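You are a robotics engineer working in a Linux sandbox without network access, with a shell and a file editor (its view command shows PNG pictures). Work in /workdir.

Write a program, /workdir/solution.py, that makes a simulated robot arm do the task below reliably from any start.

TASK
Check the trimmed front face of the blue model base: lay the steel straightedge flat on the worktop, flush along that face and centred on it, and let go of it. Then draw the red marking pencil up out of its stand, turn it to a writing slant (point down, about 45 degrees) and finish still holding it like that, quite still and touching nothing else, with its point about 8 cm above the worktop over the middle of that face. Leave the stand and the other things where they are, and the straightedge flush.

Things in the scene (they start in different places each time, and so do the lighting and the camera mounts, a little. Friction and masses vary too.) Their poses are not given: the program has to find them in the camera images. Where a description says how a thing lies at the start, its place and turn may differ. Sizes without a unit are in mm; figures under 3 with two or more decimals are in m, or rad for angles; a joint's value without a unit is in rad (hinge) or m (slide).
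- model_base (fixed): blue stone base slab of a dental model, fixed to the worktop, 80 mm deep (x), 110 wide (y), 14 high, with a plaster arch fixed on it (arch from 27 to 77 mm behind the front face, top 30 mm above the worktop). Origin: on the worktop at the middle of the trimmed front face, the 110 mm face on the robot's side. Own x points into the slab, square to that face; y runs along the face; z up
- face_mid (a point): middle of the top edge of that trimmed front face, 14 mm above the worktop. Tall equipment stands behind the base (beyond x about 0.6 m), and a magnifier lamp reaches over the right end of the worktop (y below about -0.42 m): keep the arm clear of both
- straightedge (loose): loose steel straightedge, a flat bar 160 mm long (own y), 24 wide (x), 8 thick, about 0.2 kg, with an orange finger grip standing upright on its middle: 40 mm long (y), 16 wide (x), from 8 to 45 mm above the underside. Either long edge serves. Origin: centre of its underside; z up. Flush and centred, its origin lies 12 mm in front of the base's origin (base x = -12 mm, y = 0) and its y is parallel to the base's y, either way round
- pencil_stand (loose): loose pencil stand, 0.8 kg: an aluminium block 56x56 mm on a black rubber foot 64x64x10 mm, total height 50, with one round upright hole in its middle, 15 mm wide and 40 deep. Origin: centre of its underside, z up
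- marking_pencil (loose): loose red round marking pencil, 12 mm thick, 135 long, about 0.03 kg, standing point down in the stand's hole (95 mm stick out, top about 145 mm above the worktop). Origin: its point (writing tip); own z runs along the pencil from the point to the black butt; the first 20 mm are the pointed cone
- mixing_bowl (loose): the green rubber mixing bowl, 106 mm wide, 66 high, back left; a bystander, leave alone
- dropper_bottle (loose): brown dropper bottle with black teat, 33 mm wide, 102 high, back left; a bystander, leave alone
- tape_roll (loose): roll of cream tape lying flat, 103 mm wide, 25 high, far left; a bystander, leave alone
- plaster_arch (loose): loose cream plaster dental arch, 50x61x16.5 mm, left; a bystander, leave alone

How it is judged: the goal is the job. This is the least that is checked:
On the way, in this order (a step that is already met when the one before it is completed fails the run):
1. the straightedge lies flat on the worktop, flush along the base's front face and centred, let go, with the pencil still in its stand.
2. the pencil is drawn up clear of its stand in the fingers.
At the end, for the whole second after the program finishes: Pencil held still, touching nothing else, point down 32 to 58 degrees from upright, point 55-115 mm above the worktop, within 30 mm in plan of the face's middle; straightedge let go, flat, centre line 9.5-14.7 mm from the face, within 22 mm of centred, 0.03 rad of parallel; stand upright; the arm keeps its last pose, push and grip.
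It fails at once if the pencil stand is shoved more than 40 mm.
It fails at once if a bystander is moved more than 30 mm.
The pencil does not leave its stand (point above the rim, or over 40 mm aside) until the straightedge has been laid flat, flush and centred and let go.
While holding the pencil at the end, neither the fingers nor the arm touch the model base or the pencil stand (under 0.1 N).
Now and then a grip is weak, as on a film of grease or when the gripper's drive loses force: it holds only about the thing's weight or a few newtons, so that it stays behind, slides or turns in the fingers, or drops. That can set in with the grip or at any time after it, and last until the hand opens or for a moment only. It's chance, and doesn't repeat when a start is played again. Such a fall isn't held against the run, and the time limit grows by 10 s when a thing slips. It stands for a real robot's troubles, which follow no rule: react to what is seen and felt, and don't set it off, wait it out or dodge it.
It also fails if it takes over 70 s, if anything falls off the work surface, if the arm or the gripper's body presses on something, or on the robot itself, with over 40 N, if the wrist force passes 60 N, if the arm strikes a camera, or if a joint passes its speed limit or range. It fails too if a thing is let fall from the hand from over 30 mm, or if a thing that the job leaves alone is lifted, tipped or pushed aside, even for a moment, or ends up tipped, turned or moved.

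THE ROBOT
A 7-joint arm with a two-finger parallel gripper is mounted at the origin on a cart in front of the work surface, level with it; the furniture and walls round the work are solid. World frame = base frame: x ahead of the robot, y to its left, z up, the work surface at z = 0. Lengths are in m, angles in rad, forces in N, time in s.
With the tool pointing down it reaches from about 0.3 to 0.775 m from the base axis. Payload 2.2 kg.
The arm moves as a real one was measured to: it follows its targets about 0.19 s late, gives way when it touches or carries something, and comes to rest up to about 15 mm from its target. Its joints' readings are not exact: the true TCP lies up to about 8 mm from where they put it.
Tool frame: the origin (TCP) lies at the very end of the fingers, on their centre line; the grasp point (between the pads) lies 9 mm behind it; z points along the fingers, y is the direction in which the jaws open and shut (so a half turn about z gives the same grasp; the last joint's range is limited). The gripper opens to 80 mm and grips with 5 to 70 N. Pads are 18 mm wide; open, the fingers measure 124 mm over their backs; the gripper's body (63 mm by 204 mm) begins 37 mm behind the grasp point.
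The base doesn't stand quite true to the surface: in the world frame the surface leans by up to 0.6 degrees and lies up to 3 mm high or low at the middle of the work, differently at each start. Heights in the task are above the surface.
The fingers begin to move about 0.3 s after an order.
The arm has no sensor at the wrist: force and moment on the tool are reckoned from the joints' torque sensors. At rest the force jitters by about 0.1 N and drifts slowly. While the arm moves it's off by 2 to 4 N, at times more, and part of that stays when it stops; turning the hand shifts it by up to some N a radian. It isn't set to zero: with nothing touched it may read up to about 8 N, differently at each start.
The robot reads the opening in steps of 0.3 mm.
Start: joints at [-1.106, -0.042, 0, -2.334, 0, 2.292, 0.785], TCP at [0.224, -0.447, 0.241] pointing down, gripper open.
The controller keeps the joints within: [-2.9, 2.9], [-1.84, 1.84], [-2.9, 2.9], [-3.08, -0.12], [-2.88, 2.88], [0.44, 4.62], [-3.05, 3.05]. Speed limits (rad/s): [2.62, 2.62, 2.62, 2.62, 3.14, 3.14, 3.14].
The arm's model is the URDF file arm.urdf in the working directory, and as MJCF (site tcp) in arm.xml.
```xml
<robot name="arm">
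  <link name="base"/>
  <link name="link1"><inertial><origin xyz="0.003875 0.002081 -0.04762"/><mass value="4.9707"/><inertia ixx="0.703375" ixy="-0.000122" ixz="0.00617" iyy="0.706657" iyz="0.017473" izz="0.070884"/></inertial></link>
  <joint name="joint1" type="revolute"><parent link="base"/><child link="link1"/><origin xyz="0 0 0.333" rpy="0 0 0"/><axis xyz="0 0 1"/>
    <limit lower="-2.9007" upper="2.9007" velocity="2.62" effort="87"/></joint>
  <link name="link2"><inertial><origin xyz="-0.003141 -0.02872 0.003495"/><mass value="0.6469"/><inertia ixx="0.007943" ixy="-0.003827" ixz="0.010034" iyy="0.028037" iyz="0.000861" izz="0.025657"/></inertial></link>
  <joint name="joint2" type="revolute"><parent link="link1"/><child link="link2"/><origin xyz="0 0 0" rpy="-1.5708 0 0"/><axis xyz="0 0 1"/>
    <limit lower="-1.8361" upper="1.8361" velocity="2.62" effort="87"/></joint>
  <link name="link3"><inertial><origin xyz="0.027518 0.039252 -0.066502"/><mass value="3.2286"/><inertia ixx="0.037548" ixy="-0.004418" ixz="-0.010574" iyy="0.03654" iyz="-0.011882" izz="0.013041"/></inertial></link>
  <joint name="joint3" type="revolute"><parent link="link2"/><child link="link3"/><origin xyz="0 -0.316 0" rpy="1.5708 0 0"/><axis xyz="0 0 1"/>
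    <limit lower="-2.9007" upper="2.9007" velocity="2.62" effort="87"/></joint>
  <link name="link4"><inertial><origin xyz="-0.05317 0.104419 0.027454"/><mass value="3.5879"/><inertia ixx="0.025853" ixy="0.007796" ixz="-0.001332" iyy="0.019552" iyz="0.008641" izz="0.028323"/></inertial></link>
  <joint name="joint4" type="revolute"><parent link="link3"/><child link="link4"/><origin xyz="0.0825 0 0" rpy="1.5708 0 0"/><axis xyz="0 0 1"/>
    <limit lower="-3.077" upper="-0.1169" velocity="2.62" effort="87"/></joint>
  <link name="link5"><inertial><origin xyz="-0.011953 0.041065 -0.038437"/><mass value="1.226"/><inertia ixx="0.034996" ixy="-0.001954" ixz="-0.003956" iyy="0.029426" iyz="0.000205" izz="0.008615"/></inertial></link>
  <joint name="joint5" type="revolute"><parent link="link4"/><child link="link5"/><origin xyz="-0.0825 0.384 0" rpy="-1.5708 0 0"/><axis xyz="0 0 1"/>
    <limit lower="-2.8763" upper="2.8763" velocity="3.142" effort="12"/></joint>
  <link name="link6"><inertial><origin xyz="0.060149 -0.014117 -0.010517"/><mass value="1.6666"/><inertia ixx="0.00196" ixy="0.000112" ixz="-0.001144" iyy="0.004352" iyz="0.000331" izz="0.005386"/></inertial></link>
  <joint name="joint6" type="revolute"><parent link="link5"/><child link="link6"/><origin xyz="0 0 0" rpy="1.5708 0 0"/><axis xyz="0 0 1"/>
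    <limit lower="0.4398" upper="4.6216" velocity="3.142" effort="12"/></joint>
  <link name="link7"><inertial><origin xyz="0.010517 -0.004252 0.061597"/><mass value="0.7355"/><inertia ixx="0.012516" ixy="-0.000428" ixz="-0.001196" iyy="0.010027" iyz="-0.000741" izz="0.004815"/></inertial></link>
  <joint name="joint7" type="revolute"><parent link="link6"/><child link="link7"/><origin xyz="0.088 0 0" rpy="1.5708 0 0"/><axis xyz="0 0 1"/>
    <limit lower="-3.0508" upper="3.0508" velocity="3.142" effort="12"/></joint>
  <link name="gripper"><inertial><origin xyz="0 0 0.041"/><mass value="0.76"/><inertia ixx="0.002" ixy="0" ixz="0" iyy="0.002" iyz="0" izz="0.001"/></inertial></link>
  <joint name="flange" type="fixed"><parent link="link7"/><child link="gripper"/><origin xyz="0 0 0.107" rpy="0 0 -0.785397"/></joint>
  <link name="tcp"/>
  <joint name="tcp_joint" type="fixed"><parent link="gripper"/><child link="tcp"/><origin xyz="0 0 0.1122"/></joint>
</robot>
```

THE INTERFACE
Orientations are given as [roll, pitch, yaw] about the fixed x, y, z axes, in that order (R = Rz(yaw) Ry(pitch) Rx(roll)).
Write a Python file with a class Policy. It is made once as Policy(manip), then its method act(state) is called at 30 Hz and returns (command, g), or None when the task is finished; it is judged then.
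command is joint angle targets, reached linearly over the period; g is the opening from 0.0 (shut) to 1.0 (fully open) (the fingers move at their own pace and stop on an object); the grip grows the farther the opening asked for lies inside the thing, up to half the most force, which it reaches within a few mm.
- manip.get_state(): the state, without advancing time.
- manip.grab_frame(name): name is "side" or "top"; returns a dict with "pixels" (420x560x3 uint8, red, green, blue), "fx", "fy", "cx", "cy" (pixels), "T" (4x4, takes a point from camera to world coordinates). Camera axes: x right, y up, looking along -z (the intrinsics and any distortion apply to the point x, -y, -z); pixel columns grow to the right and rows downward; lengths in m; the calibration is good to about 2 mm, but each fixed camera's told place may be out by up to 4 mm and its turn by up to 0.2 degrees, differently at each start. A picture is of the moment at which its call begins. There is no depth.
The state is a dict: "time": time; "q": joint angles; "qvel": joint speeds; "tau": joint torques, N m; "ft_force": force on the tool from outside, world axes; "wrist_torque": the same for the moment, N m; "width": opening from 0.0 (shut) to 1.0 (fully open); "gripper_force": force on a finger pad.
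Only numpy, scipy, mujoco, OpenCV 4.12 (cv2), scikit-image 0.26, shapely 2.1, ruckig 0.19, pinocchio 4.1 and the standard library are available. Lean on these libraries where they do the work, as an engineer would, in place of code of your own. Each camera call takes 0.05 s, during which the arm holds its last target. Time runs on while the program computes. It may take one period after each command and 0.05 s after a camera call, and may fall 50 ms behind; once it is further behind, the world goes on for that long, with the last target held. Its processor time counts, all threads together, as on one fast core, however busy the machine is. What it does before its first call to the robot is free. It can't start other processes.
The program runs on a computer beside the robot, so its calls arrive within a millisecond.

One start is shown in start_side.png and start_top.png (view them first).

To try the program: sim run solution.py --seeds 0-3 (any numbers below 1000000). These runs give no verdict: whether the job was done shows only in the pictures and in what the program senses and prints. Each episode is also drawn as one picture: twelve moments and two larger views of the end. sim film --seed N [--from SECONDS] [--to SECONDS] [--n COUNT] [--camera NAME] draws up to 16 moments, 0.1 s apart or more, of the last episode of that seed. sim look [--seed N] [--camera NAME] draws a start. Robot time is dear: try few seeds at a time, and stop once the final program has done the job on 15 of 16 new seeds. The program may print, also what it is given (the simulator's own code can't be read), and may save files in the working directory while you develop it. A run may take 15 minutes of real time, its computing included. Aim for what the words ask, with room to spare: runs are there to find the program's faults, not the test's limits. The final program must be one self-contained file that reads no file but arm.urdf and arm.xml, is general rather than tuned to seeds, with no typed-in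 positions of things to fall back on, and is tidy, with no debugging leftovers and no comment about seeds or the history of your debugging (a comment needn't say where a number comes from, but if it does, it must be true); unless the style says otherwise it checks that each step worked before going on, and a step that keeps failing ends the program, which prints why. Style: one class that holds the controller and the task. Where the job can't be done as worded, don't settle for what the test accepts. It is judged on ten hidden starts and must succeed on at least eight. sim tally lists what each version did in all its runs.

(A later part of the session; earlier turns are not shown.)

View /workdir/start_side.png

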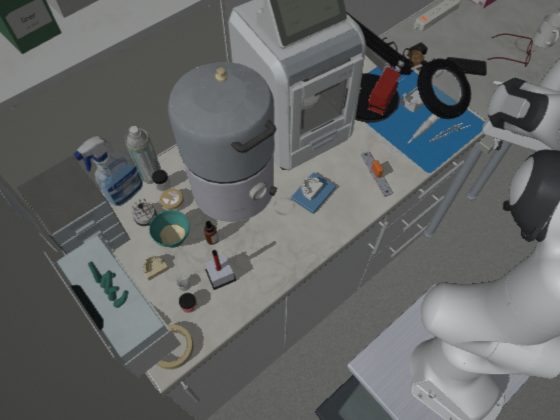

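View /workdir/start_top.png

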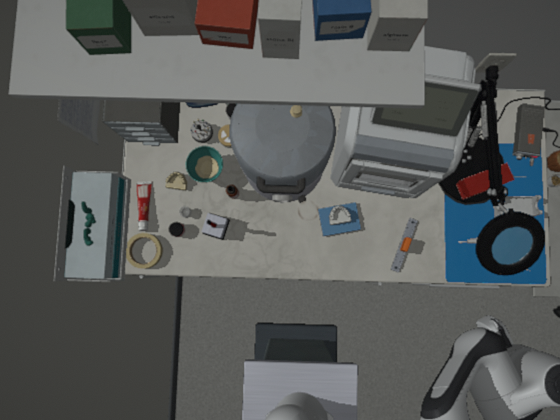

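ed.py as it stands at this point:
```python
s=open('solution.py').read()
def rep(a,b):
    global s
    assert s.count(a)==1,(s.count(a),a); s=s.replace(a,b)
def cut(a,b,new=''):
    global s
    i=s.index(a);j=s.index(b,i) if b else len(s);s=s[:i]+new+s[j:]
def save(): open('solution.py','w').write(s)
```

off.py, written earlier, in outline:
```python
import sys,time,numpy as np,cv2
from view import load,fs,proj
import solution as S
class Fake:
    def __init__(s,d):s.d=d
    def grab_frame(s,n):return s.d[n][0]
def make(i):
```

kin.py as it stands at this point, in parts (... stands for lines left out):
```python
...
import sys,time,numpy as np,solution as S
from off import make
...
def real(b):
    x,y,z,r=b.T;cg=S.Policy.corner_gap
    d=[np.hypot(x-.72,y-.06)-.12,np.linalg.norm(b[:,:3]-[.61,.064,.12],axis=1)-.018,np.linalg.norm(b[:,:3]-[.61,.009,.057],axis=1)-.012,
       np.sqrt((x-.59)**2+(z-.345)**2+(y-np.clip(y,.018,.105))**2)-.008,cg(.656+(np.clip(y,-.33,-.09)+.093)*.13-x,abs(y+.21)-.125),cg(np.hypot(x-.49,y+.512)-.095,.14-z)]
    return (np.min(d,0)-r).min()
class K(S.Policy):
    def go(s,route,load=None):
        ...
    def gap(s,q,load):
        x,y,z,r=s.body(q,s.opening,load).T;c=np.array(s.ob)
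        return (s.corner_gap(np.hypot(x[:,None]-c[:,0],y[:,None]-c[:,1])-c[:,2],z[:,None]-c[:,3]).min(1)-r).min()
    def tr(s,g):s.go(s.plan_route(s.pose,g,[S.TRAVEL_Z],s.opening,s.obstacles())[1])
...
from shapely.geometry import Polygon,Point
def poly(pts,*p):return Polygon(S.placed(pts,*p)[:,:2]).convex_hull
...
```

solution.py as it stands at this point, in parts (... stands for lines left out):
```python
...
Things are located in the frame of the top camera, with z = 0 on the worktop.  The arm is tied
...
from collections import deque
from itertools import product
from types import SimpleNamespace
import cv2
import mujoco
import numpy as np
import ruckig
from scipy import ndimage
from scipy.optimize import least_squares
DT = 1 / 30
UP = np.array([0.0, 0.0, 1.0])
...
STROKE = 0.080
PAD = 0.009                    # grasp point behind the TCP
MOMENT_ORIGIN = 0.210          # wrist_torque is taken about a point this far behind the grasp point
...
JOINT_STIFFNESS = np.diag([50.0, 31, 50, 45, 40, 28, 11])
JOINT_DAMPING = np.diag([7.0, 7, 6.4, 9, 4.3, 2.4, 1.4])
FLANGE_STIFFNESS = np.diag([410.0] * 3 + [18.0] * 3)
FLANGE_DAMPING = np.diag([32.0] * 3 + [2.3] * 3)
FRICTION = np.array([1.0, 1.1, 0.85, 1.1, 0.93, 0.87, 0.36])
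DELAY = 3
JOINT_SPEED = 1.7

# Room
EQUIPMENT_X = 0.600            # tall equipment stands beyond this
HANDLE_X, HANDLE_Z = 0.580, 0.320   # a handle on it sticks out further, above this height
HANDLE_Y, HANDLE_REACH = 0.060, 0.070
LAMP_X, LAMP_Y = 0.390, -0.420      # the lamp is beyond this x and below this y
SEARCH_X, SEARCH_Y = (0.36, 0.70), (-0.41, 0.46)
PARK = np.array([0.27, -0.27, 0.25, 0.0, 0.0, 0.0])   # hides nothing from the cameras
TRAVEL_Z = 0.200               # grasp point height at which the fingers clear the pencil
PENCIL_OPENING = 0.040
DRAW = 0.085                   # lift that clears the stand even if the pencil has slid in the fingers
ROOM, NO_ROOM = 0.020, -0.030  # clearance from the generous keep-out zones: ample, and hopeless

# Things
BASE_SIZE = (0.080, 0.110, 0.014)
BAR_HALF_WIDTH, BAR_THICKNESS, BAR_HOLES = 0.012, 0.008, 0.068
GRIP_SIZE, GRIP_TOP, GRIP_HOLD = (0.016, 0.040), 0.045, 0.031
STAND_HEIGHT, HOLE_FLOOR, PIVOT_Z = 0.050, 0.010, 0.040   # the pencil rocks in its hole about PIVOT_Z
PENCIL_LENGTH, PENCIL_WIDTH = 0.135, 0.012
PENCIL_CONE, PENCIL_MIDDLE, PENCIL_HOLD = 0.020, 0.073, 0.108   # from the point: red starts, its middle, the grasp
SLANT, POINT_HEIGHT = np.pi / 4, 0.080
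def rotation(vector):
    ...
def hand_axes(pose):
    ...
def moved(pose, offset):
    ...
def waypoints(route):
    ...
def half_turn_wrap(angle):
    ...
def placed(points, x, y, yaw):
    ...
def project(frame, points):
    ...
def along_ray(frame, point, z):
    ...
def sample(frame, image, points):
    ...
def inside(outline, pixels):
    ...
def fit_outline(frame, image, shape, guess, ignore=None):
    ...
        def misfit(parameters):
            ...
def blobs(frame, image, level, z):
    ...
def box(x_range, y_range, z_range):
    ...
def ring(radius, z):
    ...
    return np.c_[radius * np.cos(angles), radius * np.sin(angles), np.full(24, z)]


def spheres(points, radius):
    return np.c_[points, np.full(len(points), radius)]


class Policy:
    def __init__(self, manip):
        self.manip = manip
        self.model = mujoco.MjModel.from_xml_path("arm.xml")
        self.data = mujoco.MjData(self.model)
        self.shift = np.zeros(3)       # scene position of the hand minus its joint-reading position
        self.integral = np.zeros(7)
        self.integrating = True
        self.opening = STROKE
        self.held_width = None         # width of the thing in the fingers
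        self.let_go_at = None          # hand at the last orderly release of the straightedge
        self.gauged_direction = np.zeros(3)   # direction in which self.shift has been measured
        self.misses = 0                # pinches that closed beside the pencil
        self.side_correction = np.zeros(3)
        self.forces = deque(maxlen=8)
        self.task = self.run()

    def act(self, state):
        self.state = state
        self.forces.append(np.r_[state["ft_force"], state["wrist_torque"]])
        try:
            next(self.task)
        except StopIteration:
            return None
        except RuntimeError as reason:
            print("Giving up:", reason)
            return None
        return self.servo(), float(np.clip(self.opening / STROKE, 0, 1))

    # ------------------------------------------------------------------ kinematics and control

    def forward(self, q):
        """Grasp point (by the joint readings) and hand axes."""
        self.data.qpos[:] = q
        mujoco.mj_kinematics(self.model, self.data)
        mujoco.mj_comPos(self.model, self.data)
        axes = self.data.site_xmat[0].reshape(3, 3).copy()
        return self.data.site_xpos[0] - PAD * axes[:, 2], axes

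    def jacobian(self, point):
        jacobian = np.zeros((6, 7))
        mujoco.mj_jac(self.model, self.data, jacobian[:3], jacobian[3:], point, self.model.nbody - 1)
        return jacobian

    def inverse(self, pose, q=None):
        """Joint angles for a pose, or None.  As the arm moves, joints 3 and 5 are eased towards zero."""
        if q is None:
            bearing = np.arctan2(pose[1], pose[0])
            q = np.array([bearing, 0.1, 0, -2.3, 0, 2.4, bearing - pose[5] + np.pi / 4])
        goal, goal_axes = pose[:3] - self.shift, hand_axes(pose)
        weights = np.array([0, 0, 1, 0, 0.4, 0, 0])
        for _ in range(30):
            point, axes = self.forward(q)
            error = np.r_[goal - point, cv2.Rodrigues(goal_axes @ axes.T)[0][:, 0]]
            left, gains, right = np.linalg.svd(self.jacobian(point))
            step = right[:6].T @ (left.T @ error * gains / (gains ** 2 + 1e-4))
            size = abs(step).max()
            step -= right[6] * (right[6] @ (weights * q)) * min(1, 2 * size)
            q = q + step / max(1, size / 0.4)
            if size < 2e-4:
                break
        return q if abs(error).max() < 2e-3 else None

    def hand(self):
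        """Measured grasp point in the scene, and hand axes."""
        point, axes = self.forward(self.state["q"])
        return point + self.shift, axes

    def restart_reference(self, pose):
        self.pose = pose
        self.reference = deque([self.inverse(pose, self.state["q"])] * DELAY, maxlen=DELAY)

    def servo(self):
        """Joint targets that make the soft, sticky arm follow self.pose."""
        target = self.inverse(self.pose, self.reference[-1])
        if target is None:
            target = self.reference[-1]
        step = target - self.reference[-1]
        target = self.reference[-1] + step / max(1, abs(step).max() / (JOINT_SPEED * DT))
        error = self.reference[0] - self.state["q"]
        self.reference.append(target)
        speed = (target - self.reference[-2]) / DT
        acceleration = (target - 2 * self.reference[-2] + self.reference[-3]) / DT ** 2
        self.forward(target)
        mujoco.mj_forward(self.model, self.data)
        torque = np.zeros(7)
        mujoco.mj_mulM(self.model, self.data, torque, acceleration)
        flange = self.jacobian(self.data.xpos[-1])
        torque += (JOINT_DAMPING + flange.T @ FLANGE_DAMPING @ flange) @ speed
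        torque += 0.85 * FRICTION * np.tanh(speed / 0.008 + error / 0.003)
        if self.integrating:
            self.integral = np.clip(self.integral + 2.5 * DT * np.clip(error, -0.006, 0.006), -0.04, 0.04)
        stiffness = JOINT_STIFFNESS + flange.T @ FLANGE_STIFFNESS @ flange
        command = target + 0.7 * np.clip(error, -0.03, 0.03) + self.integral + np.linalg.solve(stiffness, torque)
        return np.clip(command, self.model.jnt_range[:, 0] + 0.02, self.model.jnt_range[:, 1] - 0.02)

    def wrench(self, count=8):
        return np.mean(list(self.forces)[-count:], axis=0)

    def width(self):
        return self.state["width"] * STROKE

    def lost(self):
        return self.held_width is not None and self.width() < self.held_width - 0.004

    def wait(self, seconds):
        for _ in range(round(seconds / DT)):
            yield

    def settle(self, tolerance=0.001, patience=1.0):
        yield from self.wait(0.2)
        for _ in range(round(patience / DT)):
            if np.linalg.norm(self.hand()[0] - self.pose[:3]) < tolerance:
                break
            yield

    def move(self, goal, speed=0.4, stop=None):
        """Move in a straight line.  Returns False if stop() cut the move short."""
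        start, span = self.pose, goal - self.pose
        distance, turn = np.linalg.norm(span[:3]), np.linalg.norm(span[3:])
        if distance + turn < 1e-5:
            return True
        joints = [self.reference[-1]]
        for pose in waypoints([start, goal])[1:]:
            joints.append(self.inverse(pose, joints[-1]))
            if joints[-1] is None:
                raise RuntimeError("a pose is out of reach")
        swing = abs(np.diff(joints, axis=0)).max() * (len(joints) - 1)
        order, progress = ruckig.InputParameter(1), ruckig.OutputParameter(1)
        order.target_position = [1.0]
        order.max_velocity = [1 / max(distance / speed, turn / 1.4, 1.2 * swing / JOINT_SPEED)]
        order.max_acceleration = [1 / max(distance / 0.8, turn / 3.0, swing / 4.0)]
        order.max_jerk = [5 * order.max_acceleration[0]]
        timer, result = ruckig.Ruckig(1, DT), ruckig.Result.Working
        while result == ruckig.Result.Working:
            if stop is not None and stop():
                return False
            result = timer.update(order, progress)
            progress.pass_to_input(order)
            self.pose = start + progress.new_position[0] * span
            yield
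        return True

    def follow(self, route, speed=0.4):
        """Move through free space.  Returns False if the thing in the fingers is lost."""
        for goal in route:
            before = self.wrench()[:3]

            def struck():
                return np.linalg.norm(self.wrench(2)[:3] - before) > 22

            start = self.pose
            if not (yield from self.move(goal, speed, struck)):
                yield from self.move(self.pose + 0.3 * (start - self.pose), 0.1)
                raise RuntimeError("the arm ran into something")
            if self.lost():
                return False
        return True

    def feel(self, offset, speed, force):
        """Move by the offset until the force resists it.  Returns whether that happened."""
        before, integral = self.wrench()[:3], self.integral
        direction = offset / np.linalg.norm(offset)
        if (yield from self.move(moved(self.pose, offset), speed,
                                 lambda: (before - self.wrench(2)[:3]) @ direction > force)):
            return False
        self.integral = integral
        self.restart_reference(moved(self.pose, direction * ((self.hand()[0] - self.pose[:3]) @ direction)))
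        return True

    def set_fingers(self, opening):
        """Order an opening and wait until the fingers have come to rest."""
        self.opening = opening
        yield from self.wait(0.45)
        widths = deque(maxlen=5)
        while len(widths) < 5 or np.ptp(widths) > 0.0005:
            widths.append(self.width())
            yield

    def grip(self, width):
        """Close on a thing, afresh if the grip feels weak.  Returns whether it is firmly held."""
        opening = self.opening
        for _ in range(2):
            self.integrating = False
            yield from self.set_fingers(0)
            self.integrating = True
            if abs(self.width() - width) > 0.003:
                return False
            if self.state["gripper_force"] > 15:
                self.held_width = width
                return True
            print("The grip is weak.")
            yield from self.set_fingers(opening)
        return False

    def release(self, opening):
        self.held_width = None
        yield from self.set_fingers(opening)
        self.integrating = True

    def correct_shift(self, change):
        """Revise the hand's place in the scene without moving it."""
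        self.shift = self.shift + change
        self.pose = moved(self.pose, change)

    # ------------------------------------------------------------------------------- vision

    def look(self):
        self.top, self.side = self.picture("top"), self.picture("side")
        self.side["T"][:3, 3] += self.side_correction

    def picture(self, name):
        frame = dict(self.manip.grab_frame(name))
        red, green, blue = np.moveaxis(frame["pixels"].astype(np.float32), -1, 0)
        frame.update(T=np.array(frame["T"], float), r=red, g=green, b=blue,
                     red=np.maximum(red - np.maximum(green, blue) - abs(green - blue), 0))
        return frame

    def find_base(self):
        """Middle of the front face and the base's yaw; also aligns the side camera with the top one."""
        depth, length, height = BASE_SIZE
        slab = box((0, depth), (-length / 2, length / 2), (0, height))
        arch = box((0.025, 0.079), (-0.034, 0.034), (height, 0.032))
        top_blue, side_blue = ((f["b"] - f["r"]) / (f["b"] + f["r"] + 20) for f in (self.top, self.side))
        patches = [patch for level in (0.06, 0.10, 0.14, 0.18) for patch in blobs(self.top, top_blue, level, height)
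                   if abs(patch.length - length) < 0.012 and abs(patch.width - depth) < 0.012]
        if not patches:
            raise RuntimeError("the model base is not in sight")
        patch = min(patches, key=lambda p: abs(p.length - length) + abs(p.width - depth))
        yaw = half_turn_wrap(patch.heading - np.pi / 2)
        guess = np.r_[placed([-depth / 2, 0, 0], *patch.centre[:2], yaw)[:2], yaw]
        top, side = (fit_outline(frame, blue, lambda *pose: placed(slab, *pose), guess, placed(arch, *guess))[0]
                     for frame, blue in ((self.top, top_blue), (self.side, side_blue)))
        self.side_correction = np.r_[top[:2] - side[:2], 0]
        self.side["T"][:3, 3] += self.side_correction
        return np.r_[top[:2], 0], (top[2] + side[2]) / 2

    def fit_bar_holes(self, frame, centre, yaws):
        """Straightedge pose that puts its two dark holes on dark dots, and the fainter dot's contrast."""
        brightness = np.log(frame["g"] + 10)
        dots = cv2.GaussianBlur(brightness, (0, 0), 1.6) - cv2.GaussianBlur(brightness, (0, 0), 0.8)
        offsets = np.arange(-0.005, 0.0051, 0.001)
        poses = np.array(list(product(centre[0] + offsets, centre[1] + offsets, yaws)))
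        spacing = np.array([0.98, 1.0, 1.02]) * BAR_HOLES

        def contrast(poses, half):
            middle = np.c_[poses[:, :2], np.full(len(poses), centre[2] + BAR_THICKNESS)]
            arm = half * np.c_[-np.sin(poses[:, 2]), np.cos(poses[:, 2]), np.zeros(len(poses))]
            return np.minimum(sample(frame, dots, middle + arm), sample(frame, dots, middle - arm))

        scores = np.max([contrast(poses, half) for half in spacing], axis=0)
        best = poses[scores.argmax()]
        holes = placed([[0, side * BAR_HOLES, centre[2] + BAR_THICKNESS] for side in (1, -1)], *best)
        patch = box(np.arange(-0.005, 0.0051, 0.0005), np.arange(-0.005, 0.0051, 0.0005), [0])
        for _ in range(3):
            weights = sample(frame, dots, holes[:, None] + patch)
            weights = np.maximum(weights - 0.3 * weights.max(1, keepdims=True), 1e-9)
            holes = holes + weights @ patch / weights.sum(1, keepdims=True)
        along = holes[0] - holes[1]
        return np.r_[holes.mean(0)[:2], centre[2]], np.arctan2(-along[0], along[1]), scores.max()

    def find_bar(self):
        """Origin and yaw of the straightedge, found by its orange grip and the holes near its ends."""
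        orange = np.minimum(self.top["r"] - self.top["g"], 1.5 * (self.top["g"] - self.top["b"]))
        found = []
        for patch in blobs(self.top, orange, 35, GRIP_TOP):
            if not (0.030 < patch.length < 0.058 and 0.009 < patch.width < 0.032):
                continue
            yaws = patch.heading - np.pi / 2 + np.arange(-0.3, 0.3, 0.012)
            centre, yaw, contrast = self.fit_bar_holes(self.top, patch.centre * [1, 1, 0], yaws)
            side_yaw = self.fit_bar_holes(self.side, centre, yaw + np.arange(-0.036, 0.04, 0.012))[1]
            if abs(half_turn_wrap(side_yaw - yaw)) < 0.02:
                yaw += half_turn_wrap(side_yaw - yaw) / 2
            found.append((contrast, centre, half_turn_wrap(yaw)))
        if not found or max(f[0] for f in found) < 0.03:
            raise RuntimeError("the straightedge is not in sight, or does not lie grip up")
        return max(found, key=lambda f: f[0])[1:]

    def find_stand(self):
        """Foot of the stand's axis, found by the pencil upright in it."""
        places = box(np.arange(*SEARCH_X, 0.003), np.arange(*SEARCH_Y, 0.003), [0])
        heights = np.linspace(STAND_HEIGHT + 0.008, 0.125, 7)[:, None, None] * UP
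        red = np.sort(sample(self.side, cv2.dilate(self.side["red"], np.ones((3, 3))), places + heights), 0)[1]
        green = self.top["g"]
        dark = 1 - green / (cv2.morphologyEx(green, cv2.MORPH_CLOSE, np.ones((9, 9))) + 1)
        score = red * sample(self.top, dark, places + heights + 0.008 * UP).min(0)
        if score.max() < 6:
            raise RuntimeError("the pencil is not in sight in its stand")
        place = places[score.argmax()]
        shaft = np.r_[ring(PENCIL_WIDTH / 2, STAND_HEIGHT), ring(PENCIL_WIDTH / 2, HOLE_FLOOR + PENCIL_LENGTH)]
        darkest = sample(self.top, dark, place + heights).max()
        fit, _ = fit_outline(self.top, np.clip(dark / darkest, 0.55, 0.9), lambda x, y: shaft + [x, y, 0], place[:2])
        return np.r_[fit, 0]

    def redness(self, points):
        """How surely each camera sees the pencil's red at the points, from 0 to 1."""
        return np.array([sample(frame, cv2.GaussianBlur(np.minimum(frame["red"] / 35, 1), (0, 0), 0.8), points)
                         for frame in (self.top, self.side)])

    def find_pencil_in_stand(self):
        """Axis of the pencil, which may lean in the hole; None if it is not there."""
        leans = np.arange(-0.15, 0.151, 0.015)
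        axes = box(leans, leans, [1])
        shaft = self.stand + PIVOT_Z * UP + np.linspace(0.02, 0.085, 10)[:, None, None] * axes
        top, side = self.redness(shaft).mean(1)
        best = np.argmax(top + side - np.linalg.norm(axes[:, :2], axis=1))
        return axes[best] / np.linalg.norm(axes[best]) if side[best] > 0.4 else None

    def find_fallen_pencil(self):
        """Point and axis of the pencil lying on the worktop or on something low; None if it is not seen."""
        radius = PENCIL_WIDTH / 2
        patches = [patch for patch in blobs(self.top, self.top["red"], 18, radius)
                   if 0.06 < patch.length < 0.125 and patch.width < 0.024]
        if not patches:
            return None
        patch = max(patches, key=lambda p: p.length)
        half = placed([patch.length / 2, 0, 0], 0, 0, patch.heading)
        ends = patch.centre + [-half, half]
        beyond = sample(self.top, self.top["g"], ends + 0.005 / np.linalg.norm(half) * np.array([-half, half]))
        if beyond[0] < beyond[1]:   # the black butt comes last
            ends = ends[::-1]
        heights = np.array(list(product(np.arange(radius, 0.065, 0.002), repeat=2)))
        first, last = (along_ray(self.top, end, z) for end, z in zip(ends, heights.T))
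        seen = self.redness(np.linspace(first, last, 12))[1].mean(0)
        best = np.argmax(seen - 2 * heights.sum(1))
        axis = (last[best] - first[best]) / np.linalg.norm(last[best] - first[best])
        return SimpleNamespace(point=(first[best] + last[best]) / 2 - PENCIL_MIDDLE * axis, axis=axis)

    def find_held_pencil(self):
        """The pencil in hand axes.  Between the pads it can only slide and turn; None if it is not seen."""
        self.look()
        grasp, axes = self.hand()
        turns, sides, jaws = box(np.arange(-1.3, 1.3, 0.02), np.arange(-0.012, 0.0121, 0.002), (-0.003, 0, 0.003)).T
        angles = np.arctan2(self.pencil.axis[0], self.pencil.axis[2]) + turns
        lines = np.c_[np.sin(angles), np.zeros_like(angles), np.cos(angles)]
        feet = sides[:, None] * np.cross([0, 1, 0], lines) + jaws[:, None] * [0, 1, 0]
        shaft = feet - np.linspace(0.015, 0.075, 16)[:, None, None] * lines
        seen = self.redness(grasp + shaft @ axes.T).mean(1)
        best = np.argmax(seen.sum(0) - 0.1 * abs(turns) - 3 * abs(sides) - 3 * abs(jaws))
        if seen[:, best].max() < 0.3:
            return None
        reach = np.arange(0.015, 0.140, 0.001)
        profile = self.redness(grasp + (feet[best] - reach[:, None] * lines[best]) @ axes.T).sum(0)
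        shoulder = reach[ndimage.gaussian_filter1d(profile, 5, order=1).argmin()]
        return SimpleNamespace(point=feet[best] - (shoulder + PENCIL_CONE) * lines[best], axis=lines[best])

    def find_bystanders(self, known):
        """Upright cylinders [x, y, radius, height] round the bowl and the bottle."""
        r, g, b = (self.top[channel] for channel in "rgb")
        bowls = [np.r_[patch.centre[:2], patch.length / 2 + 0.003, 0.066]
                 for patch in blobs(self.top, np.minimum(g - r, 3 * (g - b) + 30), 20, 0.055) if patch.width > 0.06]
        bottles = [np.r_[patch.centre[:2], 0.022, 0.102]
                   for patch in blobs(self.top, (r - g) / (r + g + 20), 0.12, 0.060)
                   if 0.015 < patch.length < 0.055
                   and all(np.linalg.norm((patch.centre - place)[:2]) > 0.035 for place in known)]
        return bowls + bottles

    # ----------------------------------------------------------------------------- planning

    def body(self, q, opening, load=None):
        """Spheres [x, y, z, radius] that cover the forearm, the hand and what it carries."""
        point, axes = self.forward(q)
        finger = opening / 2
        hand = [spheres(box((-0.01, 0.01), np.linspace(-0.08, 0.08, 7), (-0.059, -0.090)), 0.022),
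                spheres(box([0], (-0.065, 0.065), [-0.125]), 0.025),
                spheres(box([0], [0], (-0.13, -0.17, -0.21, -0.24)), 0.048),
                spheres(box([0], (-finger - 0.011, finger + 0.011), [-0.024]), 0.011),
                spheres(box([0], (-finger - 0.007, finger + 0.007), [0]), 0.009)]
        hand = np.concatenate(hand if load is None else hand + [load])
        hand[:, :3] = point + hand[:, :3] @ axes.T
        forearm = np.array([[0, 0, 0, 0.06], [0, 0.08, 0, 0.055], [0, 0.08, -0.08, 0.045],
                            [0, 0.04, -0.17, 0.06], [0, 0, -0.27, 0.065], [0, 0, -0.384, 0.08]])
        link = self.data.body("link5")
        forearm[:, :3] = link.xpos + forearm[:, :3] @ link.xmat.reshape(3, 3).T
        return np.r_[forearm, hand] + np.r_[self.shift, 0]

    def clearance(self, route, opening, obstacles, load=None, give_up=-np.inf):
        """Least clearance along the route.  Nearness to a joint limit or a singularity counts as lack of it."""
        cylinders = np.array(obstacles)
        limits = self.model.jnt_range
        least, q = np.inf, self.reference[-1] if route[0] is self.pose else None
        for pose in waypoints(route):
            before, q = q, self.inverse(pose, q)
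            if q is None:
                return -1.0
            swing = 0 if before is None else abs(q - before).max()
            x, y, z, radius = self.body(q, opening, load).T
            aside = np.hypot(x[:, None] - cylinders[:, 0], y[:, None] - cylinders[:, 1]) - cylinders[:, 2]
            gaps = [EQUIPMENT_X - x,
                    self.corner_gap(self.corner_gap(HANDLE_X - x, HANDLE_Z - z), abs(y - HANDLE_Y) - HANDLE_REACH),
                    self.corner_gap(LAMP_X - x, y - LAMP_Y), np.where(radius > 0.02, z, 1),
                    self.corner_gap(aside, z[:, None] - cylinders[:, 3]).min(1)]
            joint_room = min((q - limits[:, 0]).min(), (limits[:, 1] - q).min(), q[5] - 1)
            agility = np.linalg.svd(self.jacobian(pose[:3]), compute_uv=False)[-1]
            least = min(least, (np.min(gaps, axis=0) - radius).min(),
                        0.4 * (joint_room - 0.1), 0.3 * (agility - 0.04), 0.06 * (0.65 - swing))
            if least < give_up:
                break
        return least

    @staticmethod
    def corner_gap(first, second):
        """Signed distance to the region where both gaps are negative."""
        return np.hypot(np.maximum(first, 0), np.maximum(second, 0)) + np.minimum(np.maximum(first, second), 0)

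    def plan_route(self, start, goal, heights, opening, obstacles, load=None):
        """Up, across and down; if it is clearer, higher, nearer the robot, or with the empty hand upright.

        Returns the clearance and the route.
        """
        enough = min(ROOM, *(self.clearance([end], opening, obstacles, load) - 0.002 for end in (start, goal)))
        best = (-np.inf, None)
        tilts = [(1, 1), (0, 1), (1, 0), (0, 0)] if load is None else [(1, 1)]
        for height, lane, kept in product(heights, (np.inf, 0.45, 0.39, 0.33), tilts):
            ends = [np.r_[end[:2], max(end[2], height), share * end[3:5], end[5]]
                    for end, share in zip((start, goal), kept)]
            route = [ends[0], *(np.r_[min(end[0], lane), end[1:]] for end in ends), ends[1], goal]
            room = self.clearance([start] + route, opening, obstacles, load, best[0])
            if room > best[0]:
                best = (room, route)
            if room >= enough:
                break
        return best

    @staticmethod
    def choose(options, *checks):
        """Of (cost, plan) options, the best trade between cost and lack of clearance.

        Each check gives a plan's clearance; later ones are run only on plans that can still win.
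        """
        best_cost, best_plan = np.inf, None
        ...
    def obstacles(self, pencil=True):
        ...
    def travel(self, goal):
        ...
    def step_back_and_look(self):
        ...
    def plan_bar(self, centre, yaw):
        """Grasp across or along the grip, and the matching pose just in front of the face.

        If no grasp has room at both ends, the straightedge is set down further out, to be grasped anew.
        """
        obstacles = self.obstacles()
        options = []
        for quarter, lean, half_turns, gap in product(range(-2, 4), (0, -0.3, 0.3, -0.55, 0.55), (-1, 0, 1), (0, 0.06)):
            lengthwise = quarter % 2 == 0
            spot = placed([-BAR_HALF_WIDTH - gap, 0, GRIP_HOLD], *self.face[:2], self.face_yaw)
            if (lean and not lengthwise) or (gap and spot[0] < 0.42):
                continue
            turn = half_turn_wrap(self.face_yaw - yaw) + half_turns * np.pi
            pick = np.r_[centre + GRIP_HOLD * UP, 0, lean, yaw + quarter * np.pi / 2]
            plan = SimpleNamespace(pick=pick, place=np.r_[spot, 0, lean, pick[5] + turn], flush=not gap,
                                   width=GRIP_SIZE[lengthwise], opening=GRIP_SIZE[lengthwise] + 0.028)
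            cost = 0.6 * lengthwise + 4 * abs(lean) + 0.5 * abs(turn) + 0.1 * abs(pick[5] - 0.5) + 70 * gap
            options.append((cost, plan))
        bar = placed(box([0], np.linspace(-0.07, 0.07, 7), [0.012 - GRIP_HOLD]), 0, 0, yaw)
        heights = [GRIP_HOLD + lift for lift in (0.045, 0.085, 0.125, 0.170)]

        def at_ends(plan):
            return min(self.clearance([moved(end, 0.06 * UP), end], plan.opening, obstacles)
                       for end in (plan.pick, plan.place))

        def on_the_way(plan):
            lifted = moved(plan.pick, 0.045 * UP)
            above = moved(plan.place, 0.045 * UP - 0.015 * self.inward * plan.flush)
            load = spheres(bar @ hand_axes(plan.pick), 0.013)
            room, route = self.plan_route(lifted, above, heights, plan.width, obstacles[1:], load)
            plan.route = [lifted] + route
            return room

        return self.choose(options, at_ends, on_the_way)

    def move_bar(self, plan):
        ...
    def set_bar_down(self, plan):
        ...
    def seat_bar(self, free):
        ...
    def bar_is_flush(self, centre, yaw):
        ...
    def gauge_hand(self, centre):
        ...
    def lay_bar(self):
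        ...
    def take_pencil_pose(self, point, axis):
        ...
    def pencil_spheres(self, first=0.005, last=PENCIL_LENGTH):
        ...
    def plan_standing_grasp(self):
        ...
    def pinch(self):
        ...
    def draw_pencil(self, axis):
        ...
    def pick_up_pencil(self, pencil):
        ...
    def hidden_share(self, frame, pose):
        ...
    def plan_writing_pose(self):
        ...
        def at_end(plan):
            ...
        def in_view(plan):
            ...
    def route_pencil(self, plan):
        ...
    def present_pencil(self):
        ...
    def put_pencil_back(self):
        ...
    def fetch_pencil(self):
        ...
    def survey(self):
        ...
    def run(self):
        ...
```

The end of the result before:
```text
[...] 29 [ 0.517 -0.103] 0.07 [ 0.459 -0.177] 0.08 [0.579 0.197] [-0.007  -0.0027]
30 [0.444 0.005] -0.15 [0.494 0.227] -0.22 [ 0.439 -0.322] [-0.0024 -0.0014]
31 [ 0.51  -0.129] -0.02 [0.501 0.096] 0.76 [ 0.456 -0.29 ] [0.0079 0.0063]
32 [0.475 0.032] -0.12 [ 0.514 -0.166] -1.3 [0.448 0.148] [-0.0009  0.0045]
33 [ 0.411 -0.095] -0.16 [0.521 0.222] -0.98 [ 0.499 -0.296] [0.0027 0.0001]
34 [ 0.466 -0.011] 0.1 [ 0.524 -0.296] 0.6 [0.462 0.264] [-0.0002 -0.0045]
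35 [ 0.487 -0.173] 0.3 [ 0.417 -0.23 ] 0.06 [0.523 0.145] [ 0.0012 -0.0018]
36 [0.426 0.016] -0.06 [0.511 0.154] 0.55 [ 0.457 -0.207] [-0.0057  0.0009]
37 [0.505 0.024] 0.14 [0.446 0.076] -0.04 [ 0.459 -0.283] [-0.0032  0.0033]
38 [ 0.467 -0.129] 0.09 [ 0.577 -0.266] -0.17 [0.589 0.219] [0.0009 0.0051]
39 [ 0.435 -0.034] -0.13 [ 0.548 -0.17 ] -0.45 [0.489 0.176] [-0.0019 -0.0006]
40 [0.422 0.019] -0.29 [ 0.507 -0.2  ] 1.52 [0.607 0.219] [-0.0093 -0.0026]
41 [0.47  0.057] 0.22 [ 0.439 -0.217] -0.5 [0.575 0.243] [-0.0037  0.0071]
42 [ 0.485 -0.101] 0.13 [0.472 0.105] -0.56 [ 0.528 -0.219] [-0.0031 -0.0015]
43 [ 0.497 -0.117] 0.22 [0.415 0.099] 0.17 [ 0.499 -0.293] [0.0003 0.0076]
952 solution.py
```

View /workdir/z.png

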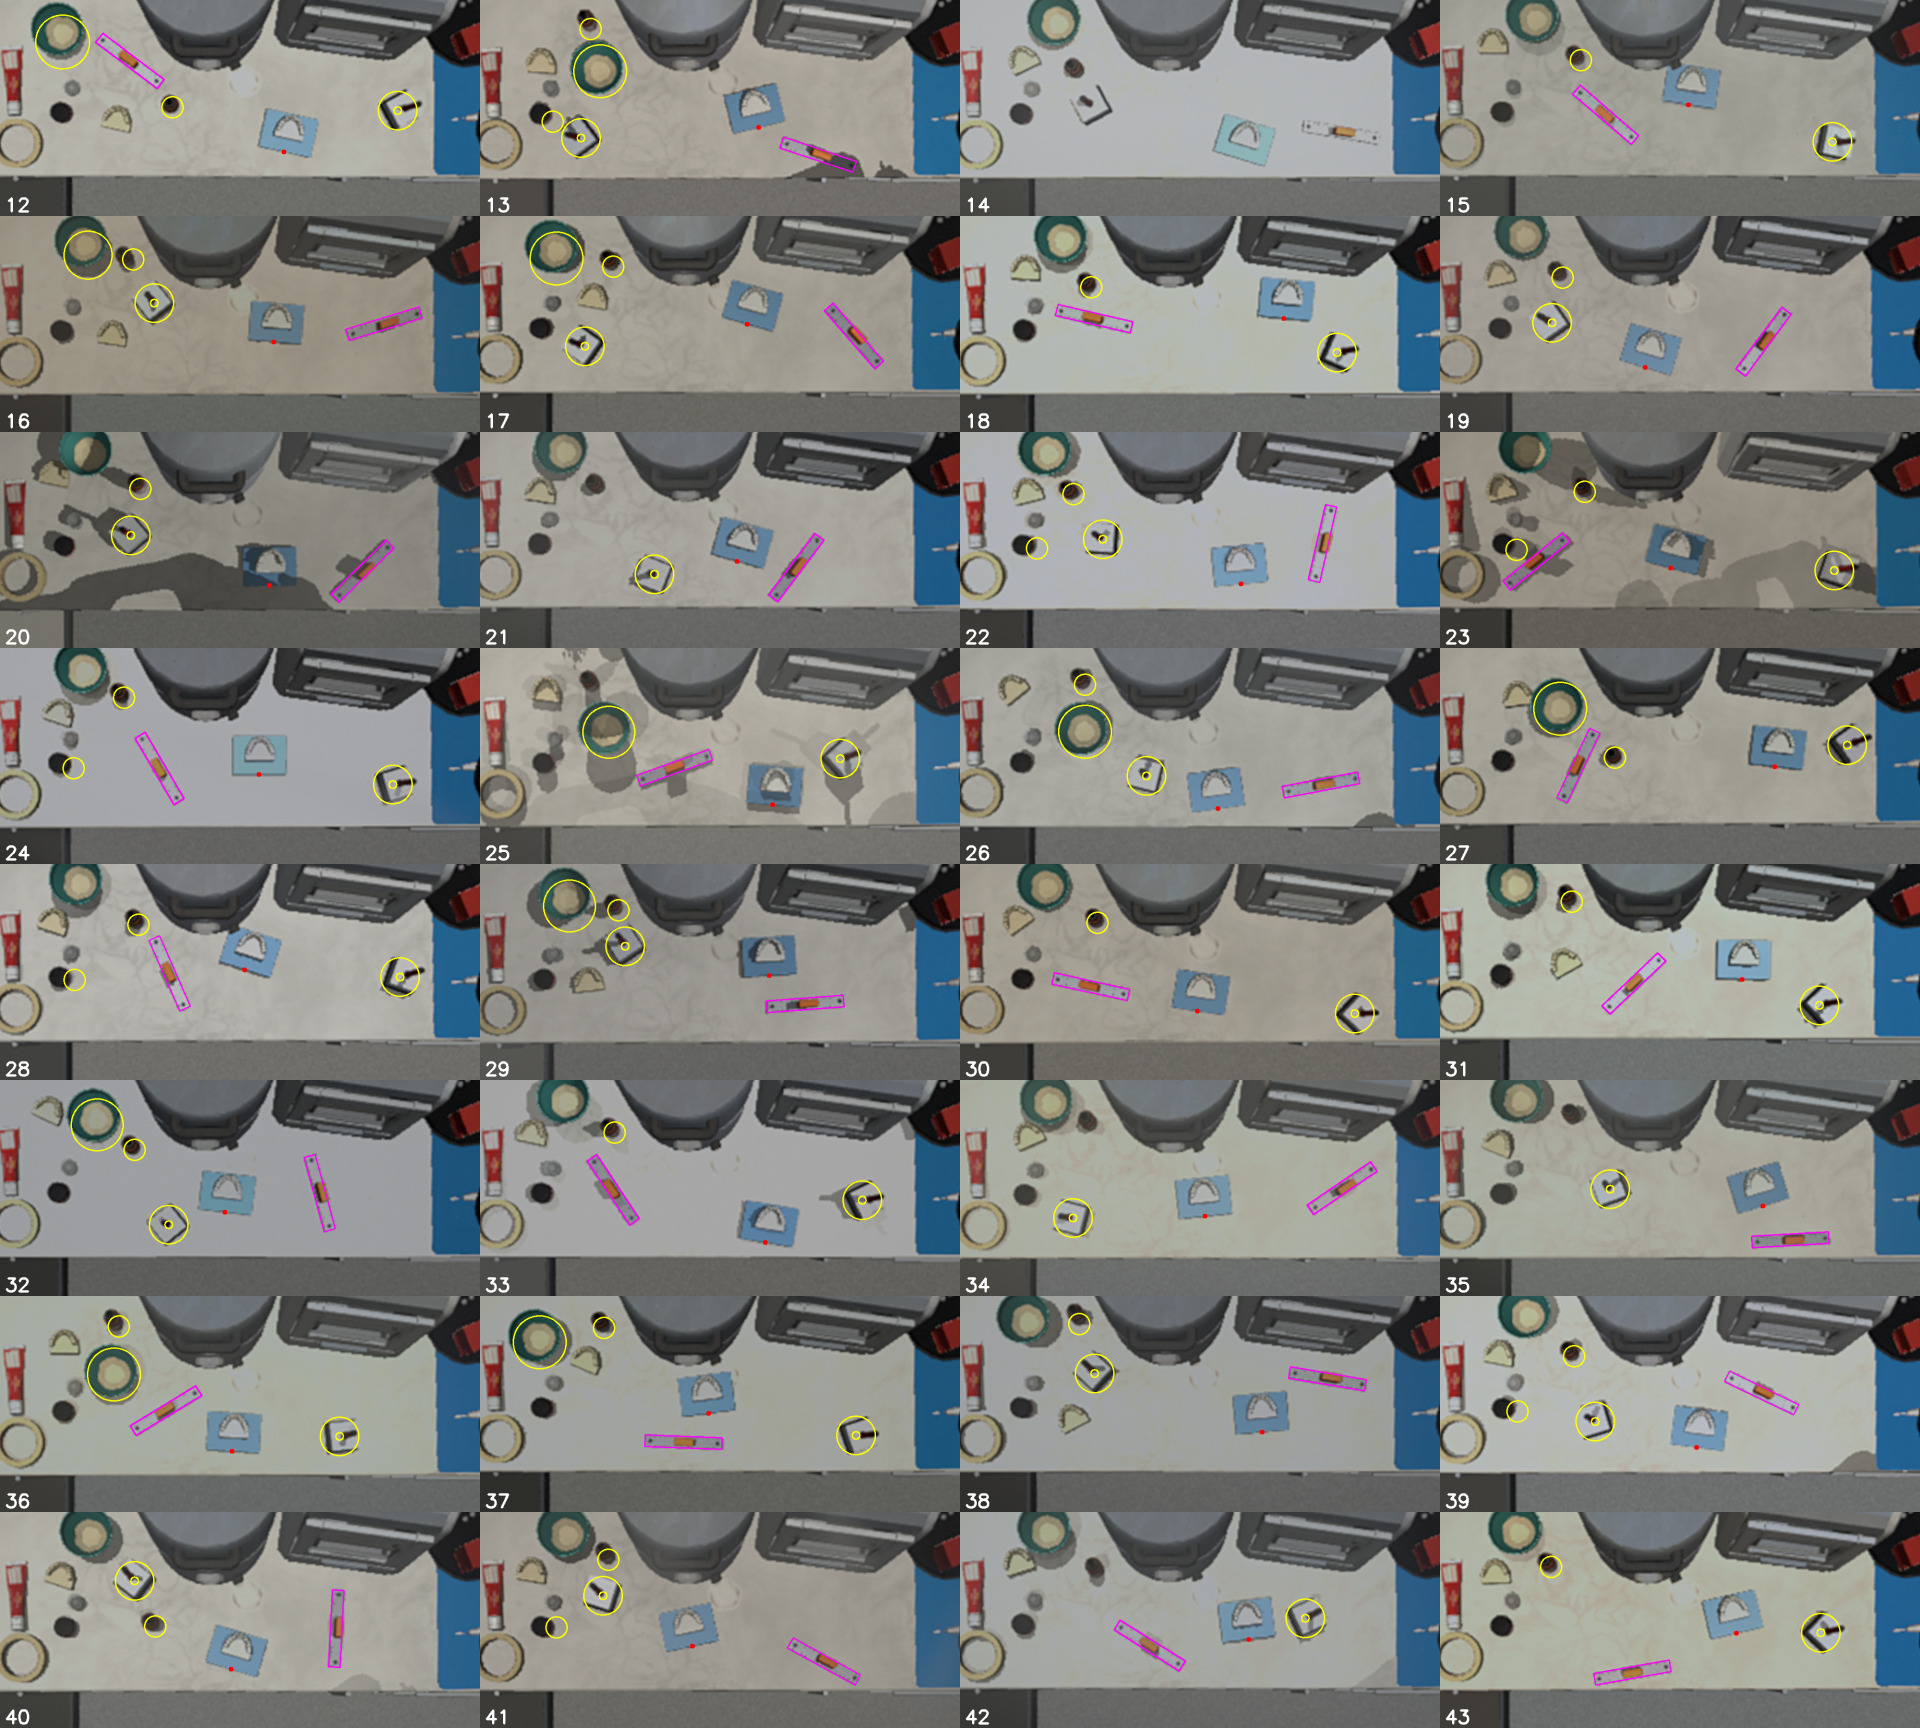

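```bash
cd /workdir; python3 - <<'E'
from ed import rep,cut,save
cut("EQUIPMENT_X =","PARK =",'''POT_CENTRE, POT_RADIUS = (0.723, 0.060), 0.125
HANDLE_X, HANDLE_Z, HANDLE_REACH = 0.580, 0.320, 0.060   # the pot's handle: front, underside, half width
FURNACE_X, FURNACE_SLOPE = 0.658, 0.13                   # the furnace's front is at x = X + SLOPE * y, for y < 0
RING_CENTRE, RING_RADIUS, RING_Z = (0.490, -0.512), 0.092, 0.120   # the lamp's head
BACK_X, FRONT_X, RIGHT_Y = 0.740, 0.390, -0.440          # clutter behind, and on the right end of the worktop
SEARCH_X, SEARCH_Y = (0.36, 0.74), (-0.41, 0.50)
''')
rep("# Room\n","# Outline of the fixed equipment, measured in the camera pictures, which the arm keeps out of\n")
rep("PARK =","\n# Motion\nPARK =")
cut("            gaps = [EQUIPMENT_X","            joint_room",'''            gaps = [equipment_gap(x, y, z), np.where(radius > 0.02, z, 1),
                    corner_gap(aside, z[:, None] - cylinders[:, 3]).min(1)]
''')
cut("    @staticmethod\n    def corner_gap","    def plan_route")
rep('''class Policy:''','''def corner_gap(first, second):
    """Signed distance to the region where both gaps are negative."""
    return np.hypot(np.maximum(first, 0), np.maximum(second, 0)) + np.minimum(np.maximum(first, second), 0)


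def equipment_gap(x, y, z):
    return np.min([np.hypot(x - POT_CENTRE[0], y - POT_CENTRE[1]) - POT_RADIUS,
                   corner_gap(corner_gap(HANDLE_X - x, HANDLE_Z - z), abs(y - POT_CENTRE[1]) - HANDLE_REACH),
                   corner_gap(FURNACE_X + FURNACE_SLOPE * y - x, y),
                   corner_gap(np.hypot(x - RING_CENTRE[0], y - RING_CENTRE[1]) - RING_RADIUS, RING_Z - z),
                   corner_gap(FRONT_X - x, y - RIGHT_Y), BACK_X - x], axis=0)


class Policy:''')
rep("ROOM, NO_ROOM = 0.020, -0.030  # clearance from the generous keep-out zones: ample, and hopeless","ROOM, NO_ROOM = 0.022, -0.012  # clearance of the arm's generous hull: ample, and hopeless")
rep("(0, -0.3, 0.3, -0.55, 0.55), (-1, 0, 1)","(0, -0.35, 0.35), (-1, 0, 1)")
rep("(np.inf, 0.45, 0.39, 0.33)","(np.inf, 0.51, 0.45, 0.39, 0.33)")
cut("        for patch in blobs(self.top, orange, 35","            yaws = patch",'''        for patch in (patch for level in (20, 35) for patch in blobs(self.top, orange, level, GRIP_TOP)):
            if not (0.030 < patch.length < 0.058 and 0.009 < patch.width < 0.032):
                continue
''')
rep('''        frame.update(T=np.array(frame["T"], float), r=red, g=green, b=blue,
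''','''        surround = cv2.morphologyEx(green, cv2.MORPH_CLOSE, np.ones((9, 9)))
        frame.update(T=np.array(frame["T"], float), r=red, g=green, b=blue, dark=1 - green / (surround + 1),
''')
rep('''        green = self.top["g"]
        dark = 1 - green / (cv2.morphologyEx(green, cv2.MORPH_CLOSE, np.ones((9, 9))) + 1)
''','''        dark = self.top["dark"]
''')
save()
s=open('kin.py').read().replace("S.Policy.corner_gap","S.corner_gap").replace("s.corner_gap","S.corner_gap");open('kin.py','w').write(s)
E
cat > v6.py <<'E'
from off import *
B={12:(.535,.14),13:(.685,.27),14:(.605,.28),21:(.635,.26),25:(.68,.27),34:(.665,.235),35:(.68,.225),42:(.63,.26),20:(.63,.21),23:(.625,.2),27:(.52,.135),6:(.665,.24)}
rows=[]
for n in('top','side'):
    r=[]
    for i,b in B.items():
        f=load(i)[n][0];u,v=proj(f,[*b,.05]).astype(int);r.append(cv2.resize(f['pixels'][v-22:v+22,u-22:u+22],(264,264),interpolation=cv2.INTER_NEAREST))
    rows+=[np.hstack(r[:6]),np.hstack(r[6:])]
cv2.imwrite('z.png',np.vstack(rows)[...,::-1])
for i in range(44):
    p=make(i);p.look();p.find_base();c,y=p.find_bar();o=np.minimum(p.top["r"] - p.top["g"], 1.5 * (p.top["g"] - p.top["b"]))
    t=p.fit_bar_holes(p.top,c,[y]);s=p.fit_bar_holes(p.side,c,[y]);print(i,'orange %.0f holes %.3f %.3f dyaw %.4f'%(S.sample(p.top,o,c[None]+.045*S.UP)[0],t[2],s[2],t[1]-s[1]),(t[0]-s[0])[:2]*1e3)
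E
python3 v6.py
```

View /workdir/z.png

```text
0 orange 82 holes 0.219 0.216 dyaw -0.0016 [0.7835 0.1326]
1 orange 77 holes 0.208 0.167 dyaw 0.0015 [ 0.0627 -0.4989]
2 orange 80 holes 0.221 0.195 dyaw 0.0031 [ 1.4356 -1.0537]
3 orange 83 holes 0.186 0.202 dyaw 0.0051 [0.8814 1.7718]
4 orange 47 holes 0.206 0.148 dyaw -0.0093 [ 1.7636 -1.0836]
5 orange 49 holes 0.237 0.161 dyaw 0.0034 [ 1.4859 -0.3257]
6 orange 39 holes 0.194 -0.002 dyaw -0.0010 [-12.2866  -9.1445]
7 orange 47 holes 0.235 0.179 dyaw 0.0124 [ 0.7756 -0.599 ]
8 orange 48 holes 0.234 0.141 dyaw -0.0062 [ 0.4118 -1.4052]
9 orange 51 holes 0.249 0.148 dyaw -0.0049 [0.5425 0.7301]
10 orange 66 holes 0.168 0.100 dyaw -0.0005 [0.7998 0.0223]
11 orange 70 holes 0.236 0.151 dyaw 0.0002 [-0.3718  0.0203]
12 orange 62 holes 0.254 0.204 dyaw -0.0053 [ 2.9705 -2.3716]
13 orange 81 holes 0.200 0.188 dyaw -0.0047 [-0.1415  0.1264]
14 orange 33 holes 0.190 0.206 dyaw 0.0011 [ 2.1262 -1.7465]
15 orange 73 holes 0.209 0.218 dyaw -0.0050 [1.1557 0.427 ]
16 orange 56 holes 0.215 0.191 dyaw 0.0020 [0.2854 0.2076]
17 orange 75 holes 0.220 0.167 dyaw -0.0046 [1.0161 0.3823]
18 orange 63 holes 0.256 0.210 dyaw -0.0040 [ 1.3388 -1.5203]
19 orange 70 holes 0.241 0.184 dyaw 0.0001 [ 0.8209 -0.0044]
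20 orange 50 holes 0.155 0.143 dyaw 0.0036 [-0.8401  0.3614]
21 orange 59 holes 0.196 0.175 dyaw 0.0048 [-0.5773 -0.9231]
22 orange 41 holes 0.228 0.163 dyaw -0.0068 [ 1.3684 -0.6672]
23 orange 64 holes 0.192 0.197 dyaw -0.0022 [ 1.955  -0.4776]
24 orange 33 holes 0.189 0.207 dyaw 0.0046 [ 1.1195 -0.5641]
25 orange 62 holes 0.166 0.142 dyaw -0.0036 [-0.3055 -0.7218]
26 orange 53 holes 0.189 0.175 dyaw 0.0035 [ 0.349  -1.4203]
27 orange 72 holes 0.236 0.229 dyaw 0.0060 [-1.9653  1.1563]
28 orange 70 holes 0.247 0.215 dyaw 0.0018 [0.4618 0.3153]
29 orange 73 holes 0.241 0.179 dyaw 0.0096 [1.1566 0.3048]
30 orange 75 holes 0.231 0.181 dyaw -0.0025 [ 0.4511 -1.1402]
31 orange 49 holes 0.211 0.238 dyaw -0.0082 [ 1.7928 -1.0288]
32 orange 36 holes 0.218 0.151 dyaw -0.0052 [ 0.9702 -1.206 ]
33 orange 59 holes 0.168 0.120 dyaw -0.0044 [ 1.5156 -0.3181]
34 orange 52 holes 0.196 0.136 dyaw 0.0001 [ 1.5843 -0.9613]
35 orange 58 holes 0.172 0.152 dyaw -0.0027 [0.4382 0.1648]
36 orange 43 holes 0.202 0.173 dyaw -0.0008 [ 1.0798 -1.6348]
37 orange 41 holes 0.210 0.168 dyaw -0.0031 [ 1.5597 -0.2362]
38 orange 47 holes 0.204 0.207 dyaw 0.0004 [1.0729 0.2231]
39 orange 67 holes 0.239 0.158 dyaw 0.0067 [ 0.9802 -1.0675]
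40 orange 64 holes 0.208 0.193 dyaw 0.0037 [0.9297 1.59  ]
41 orange 59 holes 0.211 0.153 dyaw -0.0024 [0.2577 1.8338]
42 orange 45 holes 0.184 0.196 dyaw 0.0025 [0.6587 0.3868]
43 orange 47 holes 0.212 0.199 dyaw 0.0042 [ 0.0549 -0.6534]
```

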